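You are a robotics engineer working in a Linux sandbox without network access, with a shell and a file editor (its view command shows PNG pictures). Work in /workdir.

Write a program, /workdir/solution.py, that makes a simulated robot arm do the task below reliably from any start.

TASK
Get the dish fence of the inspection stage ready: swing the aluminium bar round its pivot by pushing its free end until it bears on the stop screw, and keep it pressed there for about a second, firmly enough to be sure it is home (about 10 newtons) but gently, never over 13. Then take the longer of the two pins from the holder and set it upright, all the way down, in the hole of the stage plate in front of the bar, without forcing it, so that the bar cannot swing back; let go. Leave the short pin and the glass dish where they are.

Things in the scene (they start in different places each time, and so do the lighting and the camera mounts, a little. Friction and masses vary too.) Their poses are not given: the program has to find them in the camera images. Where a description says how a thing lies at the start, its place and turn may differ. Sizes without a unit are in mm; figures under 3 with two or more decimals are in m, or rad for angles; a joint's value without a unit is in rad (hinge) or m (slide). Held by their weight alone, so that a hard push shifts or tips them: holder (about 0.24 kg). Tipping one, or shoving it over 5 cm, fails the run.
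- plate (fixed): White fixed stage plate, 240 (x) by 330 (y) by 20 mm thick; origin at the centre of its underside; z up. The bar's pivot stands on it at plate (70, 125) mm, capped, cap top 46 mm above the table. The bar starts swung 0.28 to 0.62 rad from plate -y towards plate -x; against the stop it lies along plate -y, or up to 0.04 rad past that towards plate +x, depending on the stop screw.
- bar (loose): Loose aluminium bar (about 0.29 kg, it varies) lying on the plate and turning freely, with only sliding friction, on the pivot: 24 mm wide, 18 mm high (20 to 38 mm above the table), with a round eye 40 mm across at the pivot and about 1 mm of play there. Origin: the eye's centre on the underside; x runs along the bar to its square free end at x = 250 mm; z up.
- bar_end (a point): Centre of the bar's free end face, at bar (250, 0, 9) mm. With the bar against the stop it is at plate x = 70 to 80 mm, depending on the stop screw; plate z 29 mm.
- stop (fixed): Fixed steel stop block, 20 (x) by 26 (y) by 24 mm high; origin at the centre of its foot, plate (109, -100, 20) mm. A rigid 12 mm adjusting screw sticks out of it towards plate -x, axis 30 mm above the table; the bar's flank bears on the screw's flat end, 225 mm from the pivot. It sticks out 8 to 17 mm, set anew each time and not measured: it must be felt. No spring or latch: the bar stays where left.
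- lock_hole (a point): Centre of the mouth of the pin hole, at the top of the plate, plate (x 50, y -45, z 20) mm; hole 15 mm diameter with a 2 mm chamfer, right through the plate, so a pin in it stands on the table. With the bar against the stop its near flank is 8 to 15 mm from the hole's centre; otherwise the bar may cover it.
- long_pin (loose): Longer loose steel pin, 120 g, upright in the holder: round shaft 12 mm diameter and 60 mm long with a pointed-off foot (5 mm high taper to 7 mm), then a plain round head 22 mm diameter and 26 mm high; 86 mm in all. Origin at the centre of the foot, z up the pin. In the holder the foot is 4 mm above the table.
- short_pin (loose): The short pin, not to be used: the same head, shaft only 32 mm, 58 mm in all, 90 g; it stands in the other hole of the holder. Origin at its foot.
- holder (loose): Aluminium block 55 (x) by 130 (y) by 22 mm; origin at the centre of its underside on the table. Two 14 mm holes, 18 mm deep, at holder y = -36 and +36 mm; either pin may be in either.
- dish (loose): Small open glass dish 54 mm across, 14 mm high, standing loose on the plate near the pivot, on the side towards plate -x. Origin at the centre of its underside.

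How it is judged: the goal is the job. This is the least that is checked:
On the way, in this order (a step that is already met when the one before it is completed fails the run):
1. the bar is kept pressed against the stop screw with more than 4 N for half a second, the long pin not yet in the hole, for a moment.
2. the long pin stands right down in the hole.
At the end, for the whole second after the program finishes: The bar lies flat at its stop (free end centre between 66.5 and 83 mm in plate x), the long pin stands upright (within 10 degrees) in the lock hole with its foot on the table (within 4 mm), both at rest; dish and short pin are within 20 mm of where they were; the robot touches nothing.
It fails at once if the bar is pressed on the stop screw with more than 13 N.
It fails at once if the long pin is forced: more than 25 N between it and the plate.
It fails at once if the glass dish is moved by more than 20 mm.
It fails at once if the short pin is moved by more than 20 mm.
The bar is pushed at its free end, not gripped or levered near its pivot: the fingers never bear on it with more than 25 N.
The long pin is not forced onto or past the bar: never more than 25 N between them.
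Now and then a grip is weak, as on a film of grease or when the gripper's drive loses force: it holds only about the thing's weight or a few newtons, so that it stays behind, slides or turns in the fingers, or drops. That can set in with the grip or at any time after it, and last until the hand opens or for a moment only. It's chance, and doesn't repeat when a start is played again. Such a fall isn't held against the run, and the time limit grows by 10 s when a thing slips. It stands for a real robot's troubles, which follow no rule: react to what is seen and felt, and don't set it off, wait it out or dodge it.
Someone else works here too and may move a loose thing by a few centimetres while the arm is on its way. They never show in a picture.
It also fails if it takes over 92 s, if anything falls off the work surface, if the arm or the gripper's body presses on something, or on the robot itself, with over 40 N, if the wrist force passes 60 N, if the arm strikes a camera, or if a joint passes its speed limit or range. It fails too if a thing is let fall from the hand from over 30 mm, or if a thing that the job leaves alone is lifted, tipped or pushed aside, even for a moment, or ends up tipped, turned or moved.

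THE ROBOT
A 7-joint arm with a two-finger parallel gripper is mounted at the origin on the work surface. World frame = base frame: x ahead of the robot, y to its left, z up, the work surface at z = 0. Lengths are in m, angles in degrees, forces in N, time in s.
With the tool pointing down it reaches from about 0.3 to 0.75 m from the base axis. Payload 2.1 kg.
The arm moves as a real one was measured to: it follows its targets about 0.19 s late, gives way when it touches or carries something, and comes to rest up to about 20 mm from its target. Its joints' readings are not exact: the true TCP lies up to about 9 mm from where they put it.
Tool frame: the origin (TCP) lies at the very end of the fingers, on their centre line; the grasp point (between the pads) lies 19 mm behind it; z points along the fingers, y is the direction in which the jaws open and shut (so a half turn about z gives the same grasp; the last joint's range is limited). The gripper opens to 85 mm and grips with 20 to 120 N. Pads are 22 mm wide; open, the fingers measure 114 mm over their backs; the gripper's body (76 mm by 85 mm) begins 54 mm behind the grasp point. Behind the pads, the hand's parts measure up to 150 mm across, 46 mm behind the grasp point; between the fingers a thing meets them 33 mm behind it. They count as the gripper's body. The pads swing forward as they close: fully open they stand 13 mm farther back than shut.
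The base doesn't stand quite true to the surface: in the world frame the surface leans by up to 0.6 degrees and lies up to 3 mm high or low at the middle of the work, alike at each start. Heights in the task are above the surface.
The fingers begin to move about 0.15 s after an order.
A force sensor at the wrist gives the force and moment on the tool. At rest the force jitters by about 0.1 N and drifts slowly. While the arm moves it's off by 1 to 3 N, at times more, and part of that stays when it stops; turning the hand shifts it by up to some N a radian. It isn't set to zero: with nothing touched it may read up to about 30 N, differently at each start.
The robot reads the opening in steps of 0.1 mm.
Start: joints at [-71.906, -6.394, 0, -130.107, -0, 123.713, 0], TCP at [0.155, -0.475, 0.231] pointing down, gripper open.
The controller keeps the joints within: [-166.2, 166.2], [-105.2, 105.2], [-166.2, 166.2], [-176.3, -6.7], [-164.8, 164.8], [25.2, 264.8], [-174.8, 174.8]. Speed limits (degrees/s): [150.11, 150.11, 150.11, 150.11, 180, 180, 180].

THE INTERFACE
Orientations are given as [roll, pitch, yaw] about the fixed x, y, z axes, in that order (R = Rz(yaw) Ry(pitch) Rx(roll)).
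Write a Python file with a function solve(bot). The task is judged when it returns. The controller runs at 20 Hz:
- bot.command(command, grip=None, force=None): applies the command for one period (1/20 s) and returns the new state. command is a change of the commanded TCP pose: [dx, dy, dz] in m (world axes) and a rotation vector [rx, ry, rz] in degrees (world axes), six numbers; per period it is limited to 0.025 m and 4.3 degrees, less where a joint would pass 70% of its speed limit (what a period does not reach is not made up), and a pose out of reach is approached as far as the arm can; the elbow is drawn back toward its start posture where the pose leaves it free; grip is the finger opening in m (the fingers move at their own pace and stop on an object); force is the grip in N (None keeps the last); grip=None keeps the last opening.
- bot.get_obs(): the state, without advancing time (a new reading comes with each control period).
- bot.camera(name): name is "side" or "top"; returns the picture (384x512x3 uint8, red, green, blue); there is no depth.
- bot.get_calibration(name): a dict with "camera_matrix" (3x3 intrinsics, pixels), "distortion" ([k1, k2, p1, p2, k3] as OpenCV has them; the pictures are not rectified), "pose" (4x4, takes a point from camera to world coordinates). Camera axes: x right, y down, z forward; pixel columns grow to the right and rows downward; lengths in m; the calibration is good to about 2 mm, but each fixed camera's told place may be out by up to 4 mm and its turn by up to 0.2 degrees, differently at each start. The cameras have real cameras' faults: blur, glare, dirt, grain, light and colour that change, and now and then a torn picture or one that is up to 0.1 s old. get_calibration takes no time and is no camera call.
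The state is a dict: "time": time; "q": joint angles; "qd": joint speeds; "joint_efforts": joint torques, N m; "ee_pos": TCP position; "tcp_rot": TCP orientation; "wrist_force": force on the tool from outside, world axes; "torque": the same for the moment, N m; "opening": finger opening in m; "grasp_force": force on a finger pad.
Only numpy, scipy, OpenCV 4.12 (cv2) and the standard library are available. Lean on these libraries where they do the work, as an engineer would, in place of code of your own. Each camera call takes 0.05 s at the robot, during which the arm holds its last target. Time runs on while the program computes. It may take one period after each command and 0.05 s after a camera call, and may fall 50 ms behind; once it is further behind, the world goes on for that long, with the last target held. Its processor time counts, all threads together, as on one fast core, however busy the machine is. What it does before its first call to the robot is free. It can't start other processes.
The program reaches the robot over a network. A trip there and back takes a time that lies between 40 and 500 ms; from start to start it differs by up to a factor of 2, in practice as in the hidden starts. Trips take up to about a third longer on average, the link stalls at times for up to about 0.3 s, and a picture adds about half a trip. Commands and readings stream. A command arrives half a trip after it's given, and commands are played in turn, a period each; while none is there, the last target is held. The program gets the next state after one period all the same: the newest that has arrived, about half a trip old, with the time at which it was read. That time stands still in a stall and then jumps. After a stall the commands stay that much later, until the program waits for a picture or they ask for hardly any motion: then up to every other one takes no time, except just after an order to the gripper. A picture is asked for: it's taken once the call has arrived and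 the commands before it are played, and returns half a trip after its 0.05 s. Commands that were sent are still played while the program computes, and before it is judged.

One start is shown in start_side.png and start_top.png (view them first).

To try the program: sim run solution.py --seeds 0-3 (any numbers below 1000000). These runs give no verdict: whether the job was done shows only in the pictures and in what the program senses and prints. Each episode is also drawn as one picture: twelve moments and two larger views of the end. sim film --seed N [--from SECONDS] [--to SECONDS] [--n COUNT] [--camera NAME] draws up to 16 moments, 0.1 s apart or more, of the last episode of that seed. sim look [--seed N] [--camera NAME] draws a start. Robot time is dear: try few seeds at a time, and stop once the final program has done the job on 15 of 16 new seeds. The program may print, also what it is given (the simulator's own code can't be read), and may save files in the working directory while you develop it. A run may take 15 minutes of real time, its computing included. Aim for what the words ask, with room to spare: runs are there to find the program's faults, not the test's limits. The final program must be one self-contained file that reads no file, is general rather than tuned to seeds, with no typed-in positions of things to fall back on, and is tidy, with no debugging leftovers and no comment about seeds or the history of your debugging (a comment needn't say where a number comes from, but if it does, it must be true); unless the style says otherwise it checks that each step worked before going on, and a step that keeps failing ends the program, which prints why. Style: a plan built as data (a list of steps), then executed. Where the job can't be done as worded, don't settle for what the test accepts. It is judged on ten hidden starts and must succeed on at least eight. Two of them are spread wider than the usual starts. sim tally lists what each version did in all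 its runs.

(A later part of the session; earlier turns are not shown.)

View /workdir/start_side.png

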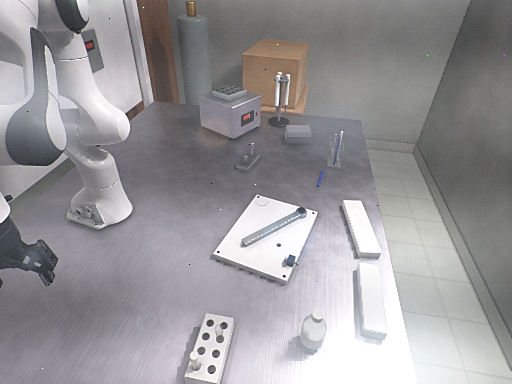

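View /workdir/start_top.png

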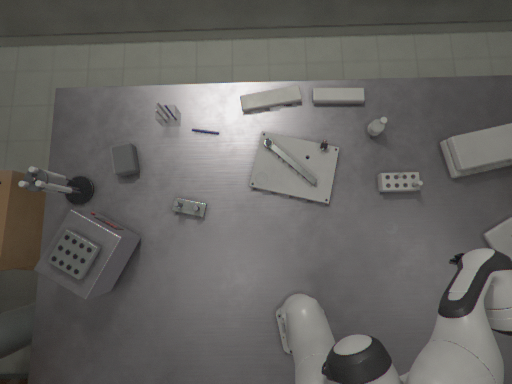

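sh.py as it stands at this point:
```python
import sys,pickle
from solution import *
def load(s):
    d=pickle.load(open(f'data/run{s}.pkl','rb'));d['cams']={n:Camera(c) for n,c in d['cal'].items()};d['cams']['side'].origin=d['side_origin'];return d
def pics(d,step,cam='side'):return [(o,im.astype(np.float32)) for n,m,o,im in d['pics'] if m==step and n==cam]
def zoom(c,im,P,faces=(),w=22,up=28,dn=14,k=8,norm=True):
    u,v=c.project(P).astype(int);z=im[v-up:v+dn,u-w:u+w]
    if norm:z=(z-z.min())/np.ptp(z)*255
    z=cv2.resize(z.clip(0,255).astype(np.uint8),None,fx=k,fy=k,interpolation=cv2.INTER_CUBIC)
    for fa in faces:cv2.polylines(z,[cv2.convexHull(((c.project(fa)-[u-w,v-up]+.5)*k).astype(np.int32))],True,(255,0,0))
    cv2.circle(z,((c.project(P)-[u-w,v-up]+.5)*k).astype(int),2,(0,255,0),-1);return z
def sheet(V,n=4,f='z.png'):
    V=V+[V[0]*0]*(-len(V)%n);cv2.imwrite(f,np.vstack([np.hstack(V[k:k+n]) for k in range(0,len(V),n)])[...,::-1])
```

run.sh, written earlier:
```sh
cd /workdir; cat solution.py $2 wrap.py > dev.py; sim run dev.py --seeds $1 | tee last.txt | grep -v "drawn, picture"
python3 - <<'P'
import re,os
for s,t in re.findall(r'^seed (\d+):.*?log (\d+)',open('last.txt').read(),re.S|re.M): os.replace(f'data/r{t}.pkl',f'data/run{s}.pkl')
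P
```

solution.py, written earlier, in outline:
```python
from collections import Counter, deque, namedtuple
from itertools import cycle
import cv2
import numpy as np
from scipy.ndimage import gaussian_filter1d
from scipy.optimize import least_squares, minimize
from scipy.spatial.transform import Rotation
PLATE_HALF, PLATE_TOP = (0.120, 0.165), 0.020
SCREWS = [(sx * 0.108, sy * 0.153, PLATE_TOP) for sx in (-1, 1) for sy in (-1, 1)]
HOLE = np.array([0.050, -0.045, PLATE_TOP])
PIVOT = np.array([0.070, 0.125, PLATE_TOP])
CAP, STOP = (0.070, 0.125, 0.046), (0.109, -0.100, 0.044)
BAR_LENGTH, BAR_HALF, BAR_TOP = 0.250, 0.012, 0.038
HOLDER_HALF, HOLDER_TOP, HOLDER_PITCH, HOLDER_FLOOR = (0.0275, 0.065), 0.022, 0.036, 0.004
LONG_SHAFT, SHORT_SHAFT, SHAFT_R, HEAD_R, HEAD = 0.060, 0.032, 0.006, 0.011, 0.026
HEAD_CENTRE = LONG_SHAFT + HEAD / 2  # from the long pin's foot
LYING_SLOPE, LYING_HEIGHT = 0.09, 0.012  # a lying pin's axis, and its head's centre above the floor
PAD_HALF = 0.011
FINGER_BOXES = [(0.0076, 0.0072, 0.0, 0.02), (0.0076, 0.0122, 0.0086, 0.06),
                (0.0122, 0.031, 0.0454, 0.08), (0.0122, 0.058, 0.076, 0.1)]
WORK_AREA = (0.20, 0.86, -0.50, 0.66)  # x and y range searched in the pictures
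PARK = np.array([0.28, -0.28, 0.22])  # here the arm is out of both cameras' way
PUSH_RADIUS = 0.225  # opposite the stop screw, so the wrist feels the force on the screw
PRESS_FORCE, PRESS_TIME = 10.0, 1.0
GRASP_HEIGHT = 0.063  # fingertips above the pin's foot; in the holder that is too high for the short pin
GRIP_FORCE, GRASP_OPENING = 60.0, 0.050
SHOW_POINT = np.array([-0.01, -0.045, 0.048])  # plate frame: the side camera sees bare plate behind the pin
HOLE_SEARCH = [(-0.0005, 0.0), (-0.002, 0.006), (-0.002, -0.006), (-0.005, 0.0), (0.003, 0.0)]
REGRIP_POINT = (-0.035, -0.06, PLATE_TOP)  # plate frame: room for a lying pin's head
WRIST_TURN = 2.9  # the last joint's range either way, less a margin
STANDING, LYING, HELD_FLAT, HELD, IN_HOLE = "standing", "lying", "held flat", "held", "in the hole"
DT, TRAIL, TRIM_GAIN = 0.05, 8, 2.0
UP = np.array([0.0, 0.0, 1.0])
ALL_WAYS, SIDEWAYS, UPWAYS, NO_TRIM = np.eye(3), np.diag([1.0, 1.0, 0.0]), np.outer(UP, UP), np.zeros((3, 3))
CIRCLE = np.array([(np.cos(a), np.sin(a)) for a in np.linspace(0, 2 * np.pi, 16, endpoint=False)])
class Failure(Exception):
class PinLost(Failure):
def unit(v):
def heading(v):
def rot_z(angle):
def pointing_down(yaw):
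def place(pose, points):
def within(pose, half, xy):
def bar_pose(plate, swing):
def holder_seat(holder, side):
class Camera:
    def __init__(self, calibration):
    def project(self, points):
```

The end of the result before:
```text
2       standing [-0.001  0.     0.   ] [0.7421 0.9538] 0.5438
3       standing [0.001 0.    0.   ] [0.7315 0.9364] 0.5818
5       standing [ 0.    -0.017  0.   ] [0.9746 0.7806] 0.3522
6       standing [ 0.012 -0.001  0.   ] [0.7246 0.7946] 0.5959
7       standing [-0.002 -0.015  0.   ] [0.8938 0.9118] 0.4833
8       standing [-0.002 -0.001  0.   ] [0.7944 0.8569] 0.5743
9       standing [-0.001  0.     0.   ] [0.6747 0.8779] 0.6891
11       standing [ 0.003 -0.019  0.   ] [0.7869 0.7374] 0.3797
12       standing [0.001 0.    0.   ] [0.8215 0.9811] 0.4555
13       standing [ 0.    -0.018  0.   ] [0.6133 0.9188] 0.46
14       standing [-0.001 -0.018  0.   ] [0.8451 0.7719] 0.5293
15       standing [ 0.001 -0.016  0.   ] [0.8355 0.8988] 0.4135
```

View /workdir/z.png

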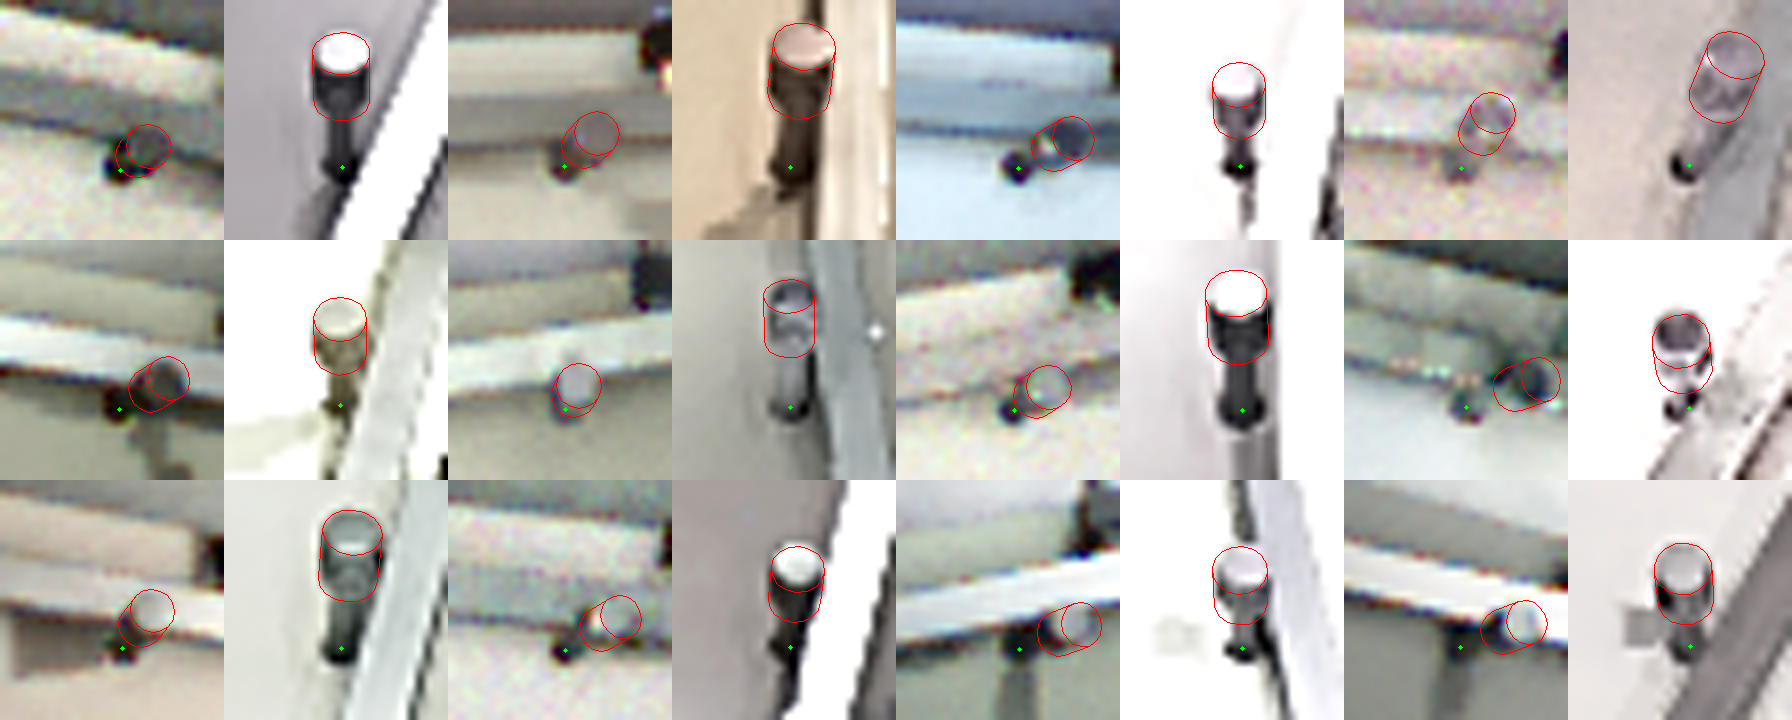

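```bash
cd /workdir; cat > short.sh <<'E'
sed 's/| plate [^|]*//; s/| [0-9.]* s \(survey\|touch_plate\|swing_bar\|press_bar\|find_pin\|take_pin\|let_go\|measure_pin\|carry_pin\) //g; s/| gains [^|]*//g; s/, [0-9.]* s of it while the program computed//; s/: the bar is at its stop and the long pin stands in the lock hole. | log [0-9]*//'
E
bash run.sh 4,5,10,11,14 | bash short.sh
```

```text


seed 4: ran (53.88 s) |  {'wrist_N': 11.1, 'joint_speed': 0.37} | fingers [-0.0035 0.0019 0. ] 0.3696 | offset [ 0.0048 -0.0064 0.0048] | pressed 10.0437 0.0468 0.0278 | 17.8 s check_bar | swing -0.004 | share 0.0671 | holder [ 0.4863 0.2607 -0.212 ] -1 | 20.8 s reach_pin | match 0.9632 0.9632 | fingers [-0.0039 0.0018 0. ] 0.4478 | grasp 0.02 58.5653 [-0.6631 -0.8536 1.3312] [ 0.0027 0.0012 -0.0002] | fingers [0.0016 0.0001 0. ] 0.3141 | held [-0.0049 -0.001 ] 0.0763 | 36.5 s insert_pin | down [ 0.001 0.0006 -0.0181] [-0.3901 0.6688 6.4977] | 49.1 s check_result | swing -0.004 | standing [-0.001 0.001 0. ] [0.8775 0.6674] 0.4846 | lying 0.6447 [ 0.617 -0.14 5.0615] [ 0.619 -0.1367 5.0673 1.7199] [ 0.6013 -0.0848 8.1903 1.6531] | Done

seed 5: stopped at 92.01 s: out of time (92.01 s) |  {'wrist_N': 11.29, 'joint_speed': 0.37} | fingers [-0.0041 0.0063 0. ] 0.2279 | offset [ 0.0052 -0.0109 0.0039] | pressed 9.9927 0.0526 0.0275 | 18.3 s check_bar | swing -0.04 | share 1.3355 | holder [0.3995 0.4195 0.1337] 1 | 21.5 s reach_pin | match 0.974 0.974 | fingers [-0.0042 -0.0057 0. ] 0.4382 | grasp 0.02 58.5355 [-0.4703 -0.502 1.0559] [ 0.0015 0.0024 -0.0001] | fingers [ 0.0017 -0.0053 0. ] 0.2943 | held [-0.0017 -0.0015] 0.6027 | 37.1 s insert_pin | down [ 0.0008 -0.0001 -0.0184] [-1.7491 -0.3894 6.4436] | 49.4 s check_result | swing -0.04 | standing [-0.01 -0.021 0. ] [0.8999 0.6918] 0.4463 | lying 0.8455 [0.563 0.07 1.7453] [0.5598 0.0801 1.7792 1.3264] [0.571 0.0331 4.915 1.3796] | failed: the pin does not stand upright and right down in the hole | 52.5 s reach_pin | match 0.999 0.999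 | fingers [ 0.0013 -0.0037 0. ] 0.233 | failed: the hand met something on its way | 59.4 s check_bar | swing -0.04 | standing [-0.011 -0.009 0. ] [0.8898 0.638 ] 0.4105 | lying 0.842 [0.563 0.07 1.7453] [0.56 0.0795 1.7771 1.3248] [0.5704 0.0343 4.9029 1.3919] | 62.4 s reach_pin | match 0.9995 0.9995 | fingers [ 0.001 -0.0035 0. ] 0.246 | grasp 0.0211 56.574 [-0.9575 0.2979 0.6902] [0.0018 0.0029 0.0004] | fingers [ 0.0017 -0.0048 0. ] 0.2589 | held [ 0.0115 -0.0102] 0.5642 | 76.2 s insert_pin | down [-0.0004 0.0064 0.0098] [-1.0245 -0.3686 6.3287] | failed: the pin did not go into the hole | fingers [ 0.0008 -0.0051 0. ] 0.2572 | held [-0.0004 0.0008] 0.5155 | 85.7 s insert_pin

seed 10: ran (53.29 s) |  {'wrist_N': 11.21, 'joint_speed': 0.38} | fingers [-0.0008 0.0012 0. ] 0.2088 | offset [ 0.0025 -0.0052 0.0049] | pressed 10.1095 0.0497 0.0272 | 17.7 s check_bar | swing -0.02 | share 0.9469 | holder [0.452 0.3262 0.0495] 1 | 20.4 s reach_pin | match 0.9967 0.9967 | fingers [-0.0042 0.0044 0. ] 0.3631 | grasp 0.02 58.6506 [-0.4027 -0.6019 0.792 ] [ 0.0021 0.0018 -0.0002] | fingers [ 0.0036 -0.0034 0. ] 0.2924 | held [ 0.0023 -0.0015] 0.5797 | 36.5 s insert_pin | down [ 0.0016 0. -0.0179] [-1.1412 0.3673 6.5106] | 48.8 s check_result | swing -0.02 | standing [0.001 0.001 0. ] [0.8339 0.907 ] 0.8021 | lying 0.801 [ 0.551 -0.182 5.236] [ 0.549 -0.1779 5.2126 1.4056] [ 0.5276 -0.1344 8.3145 1.359 ] | Done

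seed 11: stopped at 92.01 s: out of time (92.01 s) |  {'wrist_N': 11.25, 'joint_speed': 0.37} | fingers [-0.0075 0.0035 0. ] 0.362 | offset [ 0.0093 -0.0077 0.0045] | pressed 9.8026 0.0414 0.0275 | 16.7 s check_bar | swing 0.004 | share -0.1027 | holder [0.3644 0.298 0.6538] -1 | 19.2 s reach_pin | match 0.8921 0.8921 | fingers [-0.0028 0.0072 0. ] 0.2416 | grasp 0.02 58.3695 [-0.3728 -0.3748 0.7818] [0.0014 0.0004 0.0003] | fingers [0.0025 0.0012 0. ] 0.311 | held [0.0024 0.0009] 0.0472 | 33.4 s insert_pin | down [-0.0008 0.0006 -0.0183] [-3.0908 0.3556 6.6508] | 45.0 s check_result | swing 0.004 | standing [-0.01 -0.011 0. ] [0.7582 0.8273] 0.5099 | lying 0.5974 [ 0.488 -0.11 5.0615] [ 0.4882 -0.11 5.0702 1.7574] [ 0.4746 -0.0803 8.1758 1.7487] | failed: the pin does not stand upright and right down in the hole | 47.4 s reach_pin | match 0.9679 0.9679 | fingers [ 0.0015 -0.0005 0. ] 0.3365 | grasp 0.0209 56.8345 [-2.3148 1.7939 4.3111] [0.0026 0.0031 0.0014] | fingers [ 0.001 -0.001 0. ] 0.2571 | held [ 0.0063 -0.0089 -0.1845] 0.2677 | 59.8 s insert_pin | down [0.0001 0.0065 0.0095] [-0.9897 0.4889 6.574 ] | failed: the pin did not go into the hole | fingers [0.0001 0.0002 0. ] 0.2372 | held [-0.0015 -0.0026] 0.0232 | 69.1 s insert_pin | down [ 0.0029 -0.0048 -0.0103] [-0.1238 -0.1015 6.6894] | failed: the pin did not go into the hole | fingers [-0.0003 -0.0009 0. ] 0.2281 | held [-0.001 0.0036] 0.1448 | 80.8 s insert_pin | down [-0.0034 0.0008 0.0095] [-0.626 0.7846 6.5688] | failed: the pin did not go into the hole | fingers [0.0006 0.0011 0. ] 0.2492 | held [-0.0002 -0.0131] 0.0029 | 90.3 s insert_pin

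seed 14: stopped at 92.01 s: out of time (92.01 s) |  {'wrist_N': 11.26, 'joint_speed': 0.33} | fingers [-0.0034 0.0086 0. ] 0.2285 | offset [ 0.0044 -0.0132 0.0044] | pressed 9.9146 0.051 0.0283 | 17.4 s check_bar | swing -0.02 | share -0.0847 | holder [0.4201 0.3133 0.2205] -1 | 20.7 s reach_pin | match 0.9893 0.9893 | fingers [-0.0027 -0.0003 0. ] 0.2889 | grasp 0.02 58.5759 [-0.1054 -0.525 1.832 ] [ 0.0022 0.0023 -0.0003] | fingers [ 0.0014 -0.0017 0. ] 0.2423 | held [-0.0027 -0.0003] 0.54 | 36.1 s insert_pin | down [ 0.0011 -0.0004 -0.0185] [-1.5082 -0.0621 6.5572] | 48.8 s check_result | swing -0.02 | standing [-0.011 -0.008 0. ] [0.8643 0.8462] 0.4568 | lying 0.7516 [5.9300e-01 1.0000e-03 5.9341e+00] [5.9300e-01 3.8000e-03 5.9529e+00 1.6555e+00] [0.5425 0.0209 8.9181 1.6678] | failed: the pin does not stand upright and right down in the hole | 51.9 s reach_pin | match 0.998 0.998 | fingers [-0.0004 -0.0007 0. ] 0.3246 | grasp 0.0206 57.3099 [-1.5671 -0.1236 1.4404] [0.0023 0.0025 0.0005] | fingers [ 0.001 -0.0018 0. ] 0.2372 | held [ 0.0116 -0.0101] 0.4891 | 65.7 s insert_pin | down [-0.002 0.0062 0.0098] [-1.0086 0.0951 6.2697] | failed: the pin did not go into the hole | fingers [ 0.001 -0.0031 0. ] 0.2529 | held [-0.0014 -0. ] 0.4363 | 75.2 s insert_pin | down [-0.0004 -0.0057 -0.0101] [-1.7896 -0.1837 6.706 ] | failed: the pin did not go into the hole | fingers [ 0.0002 -0.0032 0. ] 0.2472 | held [0.0009 0.0014] 0.5228 | 86.7 s insert_pin | 5 run
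```

```bash
cd /workdir; cat > x1.py <<'E'

def probe(job):
    arm=job.arm
    arm.rise(0.004);arm.wait(.5,NO_TRIM);arm.goal=arm.pos.copy();arm.tare()
    a=job.cams['side'].across(arm.pos);b=np.cross(UP,a)
    for d in(b,-b,b,a,-a,a):
        for i in range(70):
            arm.creep(d*.008,UPWAYS)
            if -arm.force@d>3.0:break
        print('wall',((arm.pos+arm.rot.apply(job.foot)-job.on_plate(HOLE))@np.array([a,b,UP]).T*1e3).round(1),arm.force.round(1))
    raise Failure('x')
PLAN[-2:]=[Step(probe,None,Job.survey,1)]
E
bash run.sh 3,14 x1.py | bash short.sh; python3 -c "
from sh import *
im=np.full((800,1600,3),255,np.uint8)
for r,s in enumerate((3,14)):
    d=load(s);L=d['L'];j=d['job'];m=dict(d['marks']);l=L[L[:,0]>m['probe']+1];h=place(j['plate'],HOLE)+j['offset']
    f=l[:,4:7]+Rotation.from_euler('xyz',l[:,13:16],degrees=True).apply(j['foot'])-h;a=d['cams']['side'].across(h);b=np.cross(UP,a)
    z=L[np.searchsorted(L[:,0],m['insert_pin'])+40];T=l[:,10:12]-z[10:12];F=np.c_[-T[:,1],T[:,0],0*T[:,0]]/.33
    for c,u in enumerate((a,b)):
        for k in range(-8,9):cv2.line(im,(c*800+400+k*45,r*400),(c*800+400+k*45,r*400+390),(200,200,200) if k else (0,0,0))
        cv2.line(im,(c*800,r*400+200),(c*800+790,r*400+200),(0,0,0))
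        cv2.polylines(im,[np.c_[c*800+400+f@u*45000,r*400+200-F@u*45].astype(np.int32)],False,(0,0,255))
cv2.imwrite('z.png',im)"
```

View /workdir/z.png

```text


seed 3: ran (62.96 s) |  {'wrist_N': 10.87, 'joint_speed': 0.4} | fingers [0.0017 0.0006 0. ] 0.1786 | offset [-0.0007 -0.005 0.005 ] | pressed 9.7354 0.0481 0.0277 | 16.5 s check_bar | swing -0.012 | share -0.0032 | holder [ 0.5555 0.3027 -0.1373] -1 | 19.3 s reach_pin | match 0.9778 0.9778 | fingers [-0.0032 -0.0027 0. ] 0.2261 | grasp 0.02 58.6131 [-0.2354 -0.4332 0.5814] [-0.0001 -0. -0.0005] | fingers [ 0.0019 -0.0013 0. ] 0.2411 | held [-0.0004 0.0047] 0.7094 | 35.0 s insert_pin | down [ 0.0017 -0.0005 -0.0149] [-1.0946 0.1432 6.4062] | 43.5 s probe | wall [-2.3 2.1 -6.4] [ 1. -3.1 -0.2] | wall [-3.8 -1.4 -6.4] [2.4 3.2 0.7] | wall [-2.9 1.9 -6.5] [ 1.4 -3. -0. ] | wall [ 1.9 2.4 -6.7] [-2.9 -4.2 1. ] | wall [-2.7 2.6 -4.8] [ 2.2 -3.5 -0.4] | wall [ 1.5 2.1 -7.4] [-2.4 -2.7 -0.1] | failed: x | Giving up: probe failed 1 times, the last time because x. | log 32521626

seed 14: ran (64.15 s) |  {'wrist_N': 11.42, 'joint_speed': 0.33} | fingers [-0.0032 0.0075 0. ] 0.2135 | offset [ 0.0043 -0.0121 0.0044] | pressed 9.8933 0.0509 0.0284 | 17.4 s check_bar | swing -0.02 | share -0.0886 | holder [0.4205 0.3127 0.2153] -1 | 20.6 s reach_pin | match 0.9892 0.9892 | fingers [-0.0028 -0.0002 0. ] 0.3049 | grasp 0.02 58.5866 [-0.254 -0.9409 2.0241] [ 0.0024 0.0022 -0.0003] | fingers [ 0.0014 -0.0016 0. ] 0.2419 | held [-0.0029 -0.0004] 0.5645 | 36.0 s insert_pin | down [ 0.001 -0.0004 -0.0185] [-1.467 -0.2447 6.4868] | 45.0 s probe | wall [ -1.7 1.7 -10.2] [ 1.6 -2.9 0.1] | wall [-2.8 -1.8 -8.4] [2.7 3.2 0.5] | wall [ -3. 1.3 -10.5] [ 3.2 -2.8 -0.3] | wall [ 2.2 1.8 -10.5] [-2.9 -4.2 0.5] | wall [-1.7 2.2 -8.3] [ 2.3 -3.9 -1. ] | wall [ 1.9 1.9 -11.1] [-2.5 -4.6 0.3] | failed: x | Giving up: probe failed 1 times, the last time because x. | log 33261600 | 2 run
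```

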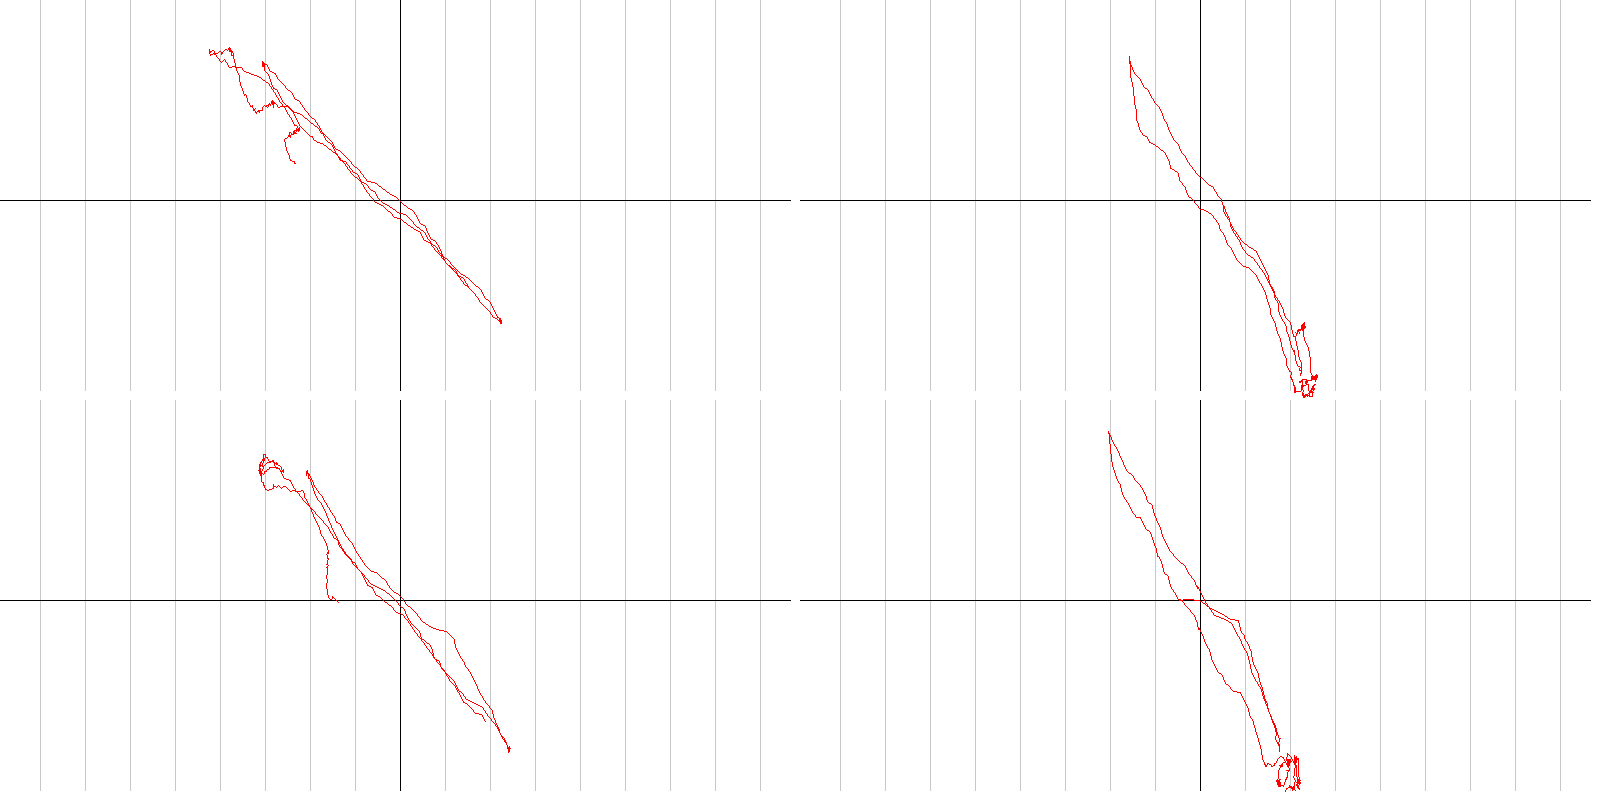

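```bash
cd /workdir; cat > x2.py <<'E'

def level(job):
    arm=job.arm
    spot=job.on_plate((0.045,-0.075,PLATE_TOP)) if job.swing>.45 else job.on_plate((-.05,-.075,PLATE_TOP))
    arm.grip=0.06
    arm.move(spot+.16*UP,spot+.03*UP,rot=job.facing_camera(spot),speed=.45)
    for turn in(0,np.pi/2):
        base=Rotation.from_rotvec(turn*UP)*job.facing_camera(spot);P=[]
        for sg in(1,-1):
            arm.move(spot+.012*UP,rot=base*Rotation.from_rotvec([sg*.07,0,0]));arm.settle(1)
            arm.touch_down(spot[2]);arm.wait(.2,NO_TRIM)
            c=np.array([arm.pos+arm.rot.apply([0,k*.035,0]) for k in(1,-1)]);P.append(c[c[:,2].argmin()])
            arm.unload();arm.rise(.012)
        d=P[0]-P[1];d*=np.sign(d[0]+d[1]);print('dir',unit(d).round(2),'slope deg',np.degrees(d[2]/np.linalg.norm(d)).round(2),np.round(P,4)[:,2])
    raise Failure('x')
PLAN[1:]=[Step(level,None,Job.survey,1)]
E
bash run.sh 3,5,11,14 x2.py | bash short.sh
python3 - <<'E'
from sh import *
import solution as S
S.note=lambda *a:None
def med(P):return np.median([p[1] for p in P[:3]],0).astype(np.float32)
for s in (2,4,7,8,9,10,12,13,15):
    d=load(s);c=d['cams']['side'];off=d['job']['offset'];P=pics(d,'measure_pin');o=P[0][0];im=med(P);b=med(pics(d,'check_bar'))
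    R=Rotation.from_euler('xyz',o['tcp_rot'],degrees=True);t=o['ee_pos']-off;ac=c.across(t);foot=t+R.apply(d['job']['foot']);ax=R.apply(-UP)
    pt=Patch(c,change(im,b),np.array([foot,foot+.04*ax]),6,hidden=c.mask(im,[p+t for p in finger_parts(R,.02)],3))
    def pose(p):a=unit(ax+ac*p[2]);return pin_faces(foot+.02*ax+ac*p[0]-a*(.02+p[1]),axis=a)[:2]
    x,f=polish(lambda p:pt.misfit([pose(p)]),[0,0,0],[.002,.002,.03],200);print(s,np.degrees(x[2]).round(1),round(f,2))
E
```

```text


seed 3: ran (25.25 s) |  {'wrist_N': 8.43, 'joint_speed': 0.38} | 0.9 s level | dir [-0.07 1. -0.01] slope deg -0.5 [0.0208 0.0202] | dir [ 1. 0.03 -0. ] slope deg -0.01 [0.0206 0.0206] | failed: x | Giving up: level failed 1 times, the last time because x. | log 32521626

seed 5: ran (26.37 s) |  {'wrist_N': 7.96, 'joint_speed': 0.39} | 1.0 s level | dir [-0.09 1. -0.01] slope deg -0.37 [0.0196 0.0192] | dir [1. 0.09 0. ] slope deg 0.09 [0.0195 0.0194] | failed: x | Giving up: level failed 1 times, the last time because x. | log 31121740

seed 11: ran (23.15 s) |  {'wrist_N': 16.23, 'joint_speed': 0.4} | 0.8 s level | dir [-0.36 0.92 -0.16] slope deg -9.01 [0.037 0.0254] | dir [ 0.92 0.38 -0. ] slope deg -0.04 [0.0195 0.0196] | failed: x | Giving up: level failed 1 times, the last time because x. | log 30921542

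seed 14: ran (21.93 s) |  {'wrist_N': 9.79, 'joint_speed': 0.4} | 1.2 s level | dir [-0.23 0.97 -0.01] slope deg -0.54 [0.0198 0.0191] | dir [0.99 0.14 0.07] slope deg 4.27 [0.0373 0.032 ] | failed: x | Giving up: level failed 1 times, the last time because x. | log 33261600 | 4 run2 -0.7 0.33
4 3.8 0.94
7 0.6 0.42
8 -0.3 0.42
9 0.3 0.29
Traceback (most recent call last):
  File "<stdin>", line 6, in <module>
IndexError: list index out of range
```

```bash
cd /workdir; cat > x3.py <<'E'

def turn(job):
    f=job.facing_camera
    job.facing_camera=lambda p:Rotation.from_rotvec(np.pi/2*UP)*f(p)
    job.hold_pin_at(SHOW_POINT)
def rel(job):
    arm=job.arm;b=arm.bot;arm.carrying=False
    b.camera('side');arm.grip_force=20.;arm.wait(.3,NO_TRIM);b.camera('side')
    for w in (.021,.022,.023,.024,.026,.03,.04,.05):
        for arm.grip in np.linspace(arm.opening,w,6):arm.tick(trim=NO_TRIM)
        arm.wait(.2,NO_TRIM);b.camera('side');print(w,round(arm.opening,4),round(arm.squeeze,2),arm.force.round(1),(arm.pos*1e3).round(1))
    for k in range(3):arm.wait(.5,NO_TRIM);b.camera('side')
    arm.rise(.06,speed=.05);b.camera('side');arm.wait(1);b.camera('side')
    raise Failure('x')
PLAN[-3:]=[Step(turn,None,Job.survey,1),PLAN[-3],Step(rel,None,Job.survey,1)]
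E
bash run.sh 5,14 x3.py | bash short.sh | sed 's/.*insert_pin//'; python3 -c "
from sh import *
V=[]
for s in (5,14):
    d=load(s);c=d['cams']['side'];h=place(d['job']['plate'],HOLE)
    for o,im in pics(d,'rel'):V.append(zoom(c,im,h,pin_faces(h*[1,1,0])[2:],w=14,up=26,dn=6));cv2.putText(V[-1],'%.1f'%(o['opening']*1e3),(5,15),0,.5,(255,255,0))
    V.append(V[0]*0)
sheet(V,8)"
```

View /workdir/z.png

```text


 | down [-0.0027 -0.0002 0.0009] [-1.3164e+00 9.0000e-04 6.6140e+00] | down [ 0.003 0.0025 -0.0189] [-3.7643 2.2496 6.7982] | 75.9 s rel | 0.021 0.021 25.36 [ 0.3 -0.1 0.6] [569.1 60.6 68. ] | 0.022 0.0219 5.41 [0.2 0.2 0.7] [569. 60.7 67.9] | 0.023 0.0229 0.0 [ 0.2 -0. 0.8] [569. 60.6 67.9] | 0.024 0.0239 0.0 [ 0.2 -0. 0.8] [568.9 60.6 67.9] | 0.026 0.0258 0.0 [0.1 0.1 0.9] [568.9 60.6 67.8] | 0.03 0.0297 0.0 [0.1 0. 1.1] [568.9 60.6 67.9] | 0.04 0.0391 0.0 [0.2 0.1 1.1] [568.8 60.6 67.8] | 0.05 0.0483 0.0 [0.1 0.1 1.2] [568.8 60.7 67.8] | failed: x | Giving up: rel failed 1 times, the last time because x. | log 31121740

 | down [ 0.0006 -0.0004 -0.0185] [-0.9383 0.148 6.4241] | 47.1 s rel | 0.021 0.0209 27.98 [ 0.3 0. -0. ] [591.5 2.7 68.9] | 0.022 0.0218 4.29 [ 0.3 -0.1 0.1] [591.5 2.8 68.9] | 0.023 0.0227 0.0 [ 0.3 -0.1 1.1] [591.7 2.7 69.2] | 0.024 0.0238 0.0 [ 0.3 -0.1 1.1] [591.7 2.8 69.4] | 0.026 0.0255 0.0 [ 0.2 -0.2 1. ] [591.7 2.8 69.4] | 0.03 0.029 0.0 [ 0.2 -0.1 1.1] [591.7 2.7 69.3] | 0.04 0.0376 0.0 [ 0.4 -0.2 0.9] [591.7 2.7 69.4] | 0.05 0.0474 0.0 [ 0.3 -0.2 1. ] [591.7 2.7 69.4] | failed: x | Giving up: rel failed 1 times, the last time because x. | log 33261600 | 2 run
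```

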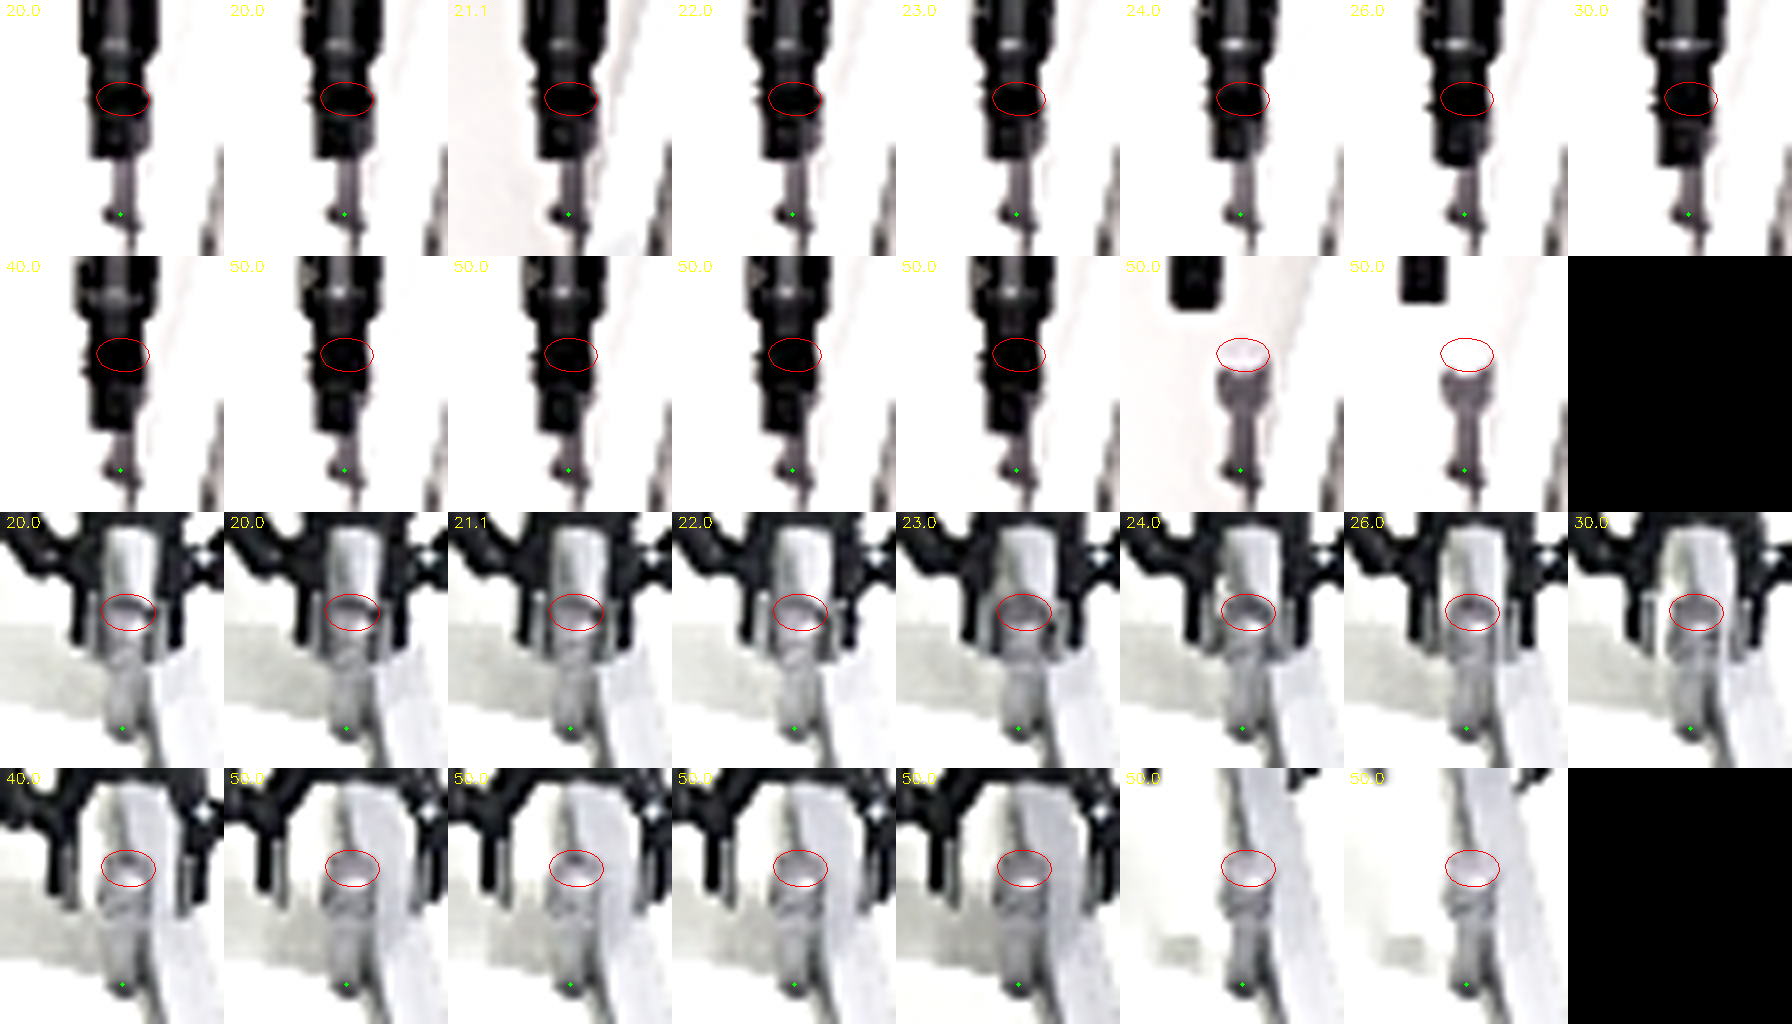

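```bash
cd /workdir; cat last.txt | sed -n 1,70p | cut -c1-130; python3 -c "
from sh import *
np.set_printoptions(precision=1,suppress=True,linewidth=220)
for s in (7,13,15,2,9,12,4,10):
    d=load(s);L=d['L'];m=dict(d['marks']);i=np.searchsorted(L[:,0],m['let_go']);p=(L[i-9:i+70:3,4:7]-L[i-12,4:7])*1e3
    print(s);print(p[:22].T.clip(-99,99))
"
```

```text
seed 5: ran (88.93 s, 0.85 s of it while the program computed)
  peaks (forces smoothed over 0.04 s; joint_speed as a share of its limit): {'wrist_N': 11.27, 'joint_speed': 0.52}
  printed:
      0.0 s  survey
           plate [ 0.5256  0.117  -0.1219] 5 5 swing 0.468
      1.0 s  touch_plate
           fingers [-0.0039  0.0055  0.    ] 0.2326
           offset [ 0.005  -0.0101  0.0039]
      8.9 s  swing_bar
     13.3 s  press_bar
           pressed 10.0037 0.0529 0.0275
     18.3 s  check_bar
           swing -0.04
     21.5 s  find_pin
           share 1.3359
           holder [0.3995 0.4195 0.1337] 1
     21.5 s  reach_pin
           match 0.9751 0.9751
           fingers [-0.0048 -0.0075  0.    ] 0.4376
     30.1 s  take_pin
           grasp 0.02 58.6971 [-0.5105 -0.6326  1.0702] [ 0.0016  0.0024 -0.0002]
     33.3 s  carry_pin
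     35.9 s  measure_pin
           fingers [ 0.0015 -0.0041  0.    ] 0.3002
           gains 0.3033 0.2976 [-0.003  0.     0.   ] [0.   0.   0.07]
           held [-0.0034 -0.0025] 0.564
     37.2 s  turn
     39.3 s  insert_pin
           down [ 0.0007 -0.0006  0.0013] [-1.2599 -0.0956  6.6027]
           down [-0.0017  0.0067  0.0014] [-0.8539 -0.3256  6.4518]
           down [-0.0052 -0.0079  0.0016] [-1.1098 -0.1746  6.3796]
             failed: the pin did not go into the hole
     58.6 s  measure_pin
           fingers [ 0.0002 -0.0035  0.    ] 0.4554
           gains 0.4269 0.4254 [-0.006  0.     0.   ] [-0.005  0.     0.   ]
           held [-0.0052  0.0001] 0.6245
     60.8 s  turn
     62.9 s  insert_pin
           down [-0.0027 -0.0002  0.0009] [-1.3164e+00  9.0000e-04  6.6140e+00]
           down [ 0.003   0.0025 -0.0189] [-3.7643  2.2496  6.7982]
     75.9 s  rel
    0.021 0.021 25.36 [ 0.3 -0.1  0.6] [569.1  60.6  68. ]
    0.022 0.0219 5.41 [0.2 0.2 0.7] [569.   60.7  67.9]
    0.023 0.0229 0.0 [ 0.2 -0.   0.8] [569.   60.6  67.9]
    0.024 0.0239 0.0 [ 0.2 -0.   0.8] [568.9  60.6  67.9]
    0.026 0.0258 0.0 [0.1 0.1 0.9] [568.9  60.6  67.8]
    0.03 0.0297 0.0 [0.1 0.  1.1] [568.9  60.6  67.9]
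    0.04 0.0391 0.0 [0.2 0.1 1.1] [568.8  60.6  67.8]
    0.05 0.0483 0.0 [0.1 0.1 1.2] [568.8  60.7  67.8]
             failed: x
    Giving up: rel failed 1 times, the last time because x.
    log 31121740
seed 14: ran (60.46 s, 0.82 s of it while the program computed)
  peaks (forces smoothed over 0.04 s; joint_speed as a share of its limit): {'wrist_N': 11.45, 'joint_speed': 0.38}
  printed:
      0.0 s  survey
           plate [0.5307 0.0448 0.2056] 5 4 swing 0.4
      1.2 s  touch_plate
           fingers [-0.003   0.0067  0.    ] 0.2018
           offset [ 0.004  -0.0112  0.0044]
      8.7 s  swing_bar
     12.7 s  press_bar
           pressed 9.9018 0.0509 0.0284
     17.4 s  check_bar
           swing -0.02
     20.6 s  find_pin
           share -0.0709
           holder [0.4205 0.3128 0.2152] -1
     20.6 s  reach_pin
           match 0.9875 0.9875
7
[[  0.    0.   -0.   -0.3  -0.3  -0.3  -0.7  -0.7  -0.7  -0.7  -0.7  -1.3  -1.6  -0.7  -2.   -3.8  -5.   -7.8 -12.1 -18.  -37.4 -75.9]
 [ -0.   -0.1  -0.1  -0.1  -0.1  -0.1  -0.3  -0.3  -0.4  -0.3  -0.3  -0.3  -0.3  -0.1  -0.1  -0.1  -0.3  -0.4  -1.3  -9.6 -37.2 -81.6]
 [  0.1   0.1   0.1   0.1   0.2   0.2  -0.1  -0.1  -0.1  -0.1   0.8   4.    9.1  18.7  32.8  47.6  57.2  63.3  75.1  94.8  99.   99. ]]
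13
[[ -0.1  -0.5  -0.9  -1.3  -1.8  -2.3  -2.5  -2.   -1.8  -1.9  -2.   -2.3  -3.   -2.9  -2.5  -4.1  -5.8  -7.5 -10.5 -15.4 -24.8 -50.2]
 [  0.    0.   -0.   -0.   -0.4  -0.4  -0.4  -0.6  -0.7  -0.7  -0.6  -0.7  -0.7  -0.7  -0.4  -0.4  -0.5  -0.6  -0.8  -2.9 -16.3 -47.3]
 [  0.    0.1   0.1   0.2   0.3   0.4   0.4   1.6   2.5   2.5   2.4   3.8   7.4  13.4  24.   38.8  52.9  61.5  68.   83.1  99.   99. ]]
15
[[ -0.    0.    0.   -0.2  -0.3  -0.5  -0.4  -0.3  -0.3  -0.2  -0.6  -0.7  -2.2  -4.7  -6.7  -7.8 -10.3 -13.6 -22.9 -49.1 -89.8 -99. ]
 [ -0.   -0.1  -0.1  -0.1  -0.2  -0.2  -0.2  -0.2  -0.2  -0.2  -0.1   0.    0.5   1.    1.4   1.6   1.7   0.1 -12.8 -46.4 -88.4 -99. ]
 [  0.    0.1   0.2   0.2   0.2   0.2   0.4   0.5   0.5   1.6   4.7   9.8  19.4  33.7  48.3  57.7  63.9  77.3  97.6  99.   99.   99. ]]
2
[[  0.   -0.4  -0.7  -1.   -1.4  -1.9  -2.3  -2.2  -2.2  -2.3  -2.4  -3.   -3.1  -2.8  -4.5  -6.4  -7.5 -10.4 -15.3 -25.3 -53.2 -99. ]
 [  0.    0.    0.    0.    0.2   0.5   0.7   0.8   0.8   0.8   0.8   1.    1.3   1.7   2.4   2.9   3.    3.4   2.5  -8.9 -39.6 -80.6]
 [  0.1   0.1   0.2   0.2   0.2   0.3   0.2   0.5   0.7   0.7   1.7   4.9   9.7  19.7  33.9  48.5  57.6  64.3  78.6  99.   99.   99. ]]
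9
[[  0.   -0.2  -0.6  -0.8  -1.1  -1.5  -1.8  -1.9  -1.8  -1.9  -2.3  -2.7  -2.3  -3.6  -5.6  -6.8  -9.3 -14.1 -23.5 -49.8 -96.1 -99. ]
 [  0.    0.   -0.1  -0.1  -0.1   0.1   0.2   0.2   0.2   0.2   0.4   0.7   0.9   1.7   2.5   2.8   3.5   4.   -2.1 -23.6 -54.1 -81.6]
 [  0.    0.    0.1   0.2   0.2   0.   -0.1   0.    0.1   0.7   3.3   7.8  15.9  29.1  44.3  56.   62.5  73.7  94.2  99.   99.   99. ]]
12
[[  0.   -0.1  -0.5  -0.6  -0.9  -1.4  -1.9  -1.8  -1.8  -2.   -2.7  -3.2  -1.9  -2.6  -4.5  -5.7  -8.4 -13.  -22.8 -54.6 -99.  -99. ]
 [ -0.   -0.   -0.    0.   -0.    0.   -0.   -0.    0.    0.    0.1   0.3   0.3   0.7   1.1   1.3   1.8   1.9  -5.9 -28.7 -61.  -93.8]
 [  0.    0.1   0.2   0.2   0.2  -0.1  -0.5  -0.4  -0.3   0.5   3.7   8.8  18.1  31.9  46.7  56.6  62.9  75.2  95.5  99.   99.   99. ]]
4
[[0.  0.  0.  0.1 0.1 0.1 0.1 0.1 0.1 0.1 0.1 0.1 0.2 0.2 0.2 0.2 0.2 0.2 0.2 0.2 0.2 0.2]
 [0.  0.  0.  0.  0.  0.  0.  0.  0.1 0.2 0.2 0.3 0.3 0.3 0.3 0.3 0.3 0.3 0.3 0.2 0.3 0.3]
 [0.  0.1 0.1 0.2 0.2 0.2 0.2 0.2 0.2 0.2 0.2 0.3 0.4 0.4 0.4 0.3 0.4 0.4 0.4 0.4 0.4 0.4]]
Traceback (most recent call last):
  File "<string>", line 5, in <module>
    d=load(s);L=d['L'];m=dict(d['marks']);i=np.searchsorted(L[:,0],m['let_go']);p=(L[i-9:i+70:3,4:7]-L[i-12,4:7])*1e3
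                                                                   ~^^^^^^^^^^
KeyError: 'let_go'
```

```bash
cd /workdir; cat > x4.py <<'E'

def rel(job):
    arm=job.arm;arm.carrying=False;hole=place(job.plate,HOLE);cam=job.cams['side']
    for mode in 'ABC':
        p=arm.pos.copy()
        if mode=='A':
            for w in (.0215,.0225,.0235,.025,.03):
                for arm.grip in np.linspace(arm.opening,w,8):arm.tick(trim=NO_TRIM)
                arm.wait(.25,NO_TRIM)
            for arm.grip in np.linspace(.03,.05,14):arm.tick(trim=NO_TRIM)
        elif mode=='B':arm.release(.05)
        else:arm.jaws(.05)
        print(mode,((arm.pos-p)*1e3).round(1))
        arm.rise(.06,speed=.1);arm.wait(.6)
        im=arm.look('side');S=span(*np.eye(3)[:2],.021,.021,.001)
        s=S[edge_support(cam,change(im,job.bare['side']),pin_faces(SIDEWAYS@hole)[1:],S).argmax()];print('lean',s*1e3)
        if np.linalg.norm(s)>.008 or mode=='C':break
        arm.move(p+.02*UP);arm.move(p,speed=.03);arm.settle();arm.jaws(0.);arm.unload()
    raise Failure('x')
PLAN[-2:]=[Step(rel,None,Job.survey,1)]
E
bash run.sh 7,11,14 x4.py | bash short.sh | sed 's/^\(seed [0-9]*\).*| grasp/\1/'
```

```text


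seed 7 0.0201 58.4782 [-0.8568 -0.7135 3.9197] [-0.0005 0.0002 -0.0002] | fingers [ 0.0022 -0.0038 0. ] 0.24 | held [-0.0004 -0.0016] 0.637 | 35.3 s insert_pin | down [ 0.0006 -0.0004 -0.0183] [-1.3636 -0.9635 6.5104] | 44.2 s rel | A [-1.7 -0.2 0.8] | lean [ -1. -21. -0.] | failed: x | Giving up: rel failed 1 times, the last time because x. | log 29951531

seed 11 0.02 58.5204 [-0.2094 -0.5343 0.6939] [0.0014 0.0004 0.0002] | fingers [0.0015 0.0038 0. ] 0.2704 | held [ 0.0021 -0.0005] 0.0675 | 33.4 s insert_pin | down [-0.0002 0.0005 -0.0184] [-2.6639 0.2982 7.123 ] | 41.7 s rel | A [-0.9 0.4 -0.3] | lean [-16. 21. 0.] | failed: x | Giving up: rel failed 1 times, the last time because x. | log 30921542

seed 14 0.02 58.3446 [-0.1141 -0.4295 1.8626] [ 0.0021 0.0026 -0.0001] | fingers [ 0.0014 -0.0021 0. ] 0.2461 | held [-0.0025 -0.0016] 0.5336 | 36.1 s insert_pin | down [ 0.0008 -0.0003 -0.0185] [-1.3851 -0.1872 6.371 ] | 45.0 s rel | A [ 0.2 -0.3 0.6] | lean [ -8. -11. -0.] | failed: x | Giving up: rel failed 1 times, the last time because x. | log 33261600 | 3 run
```

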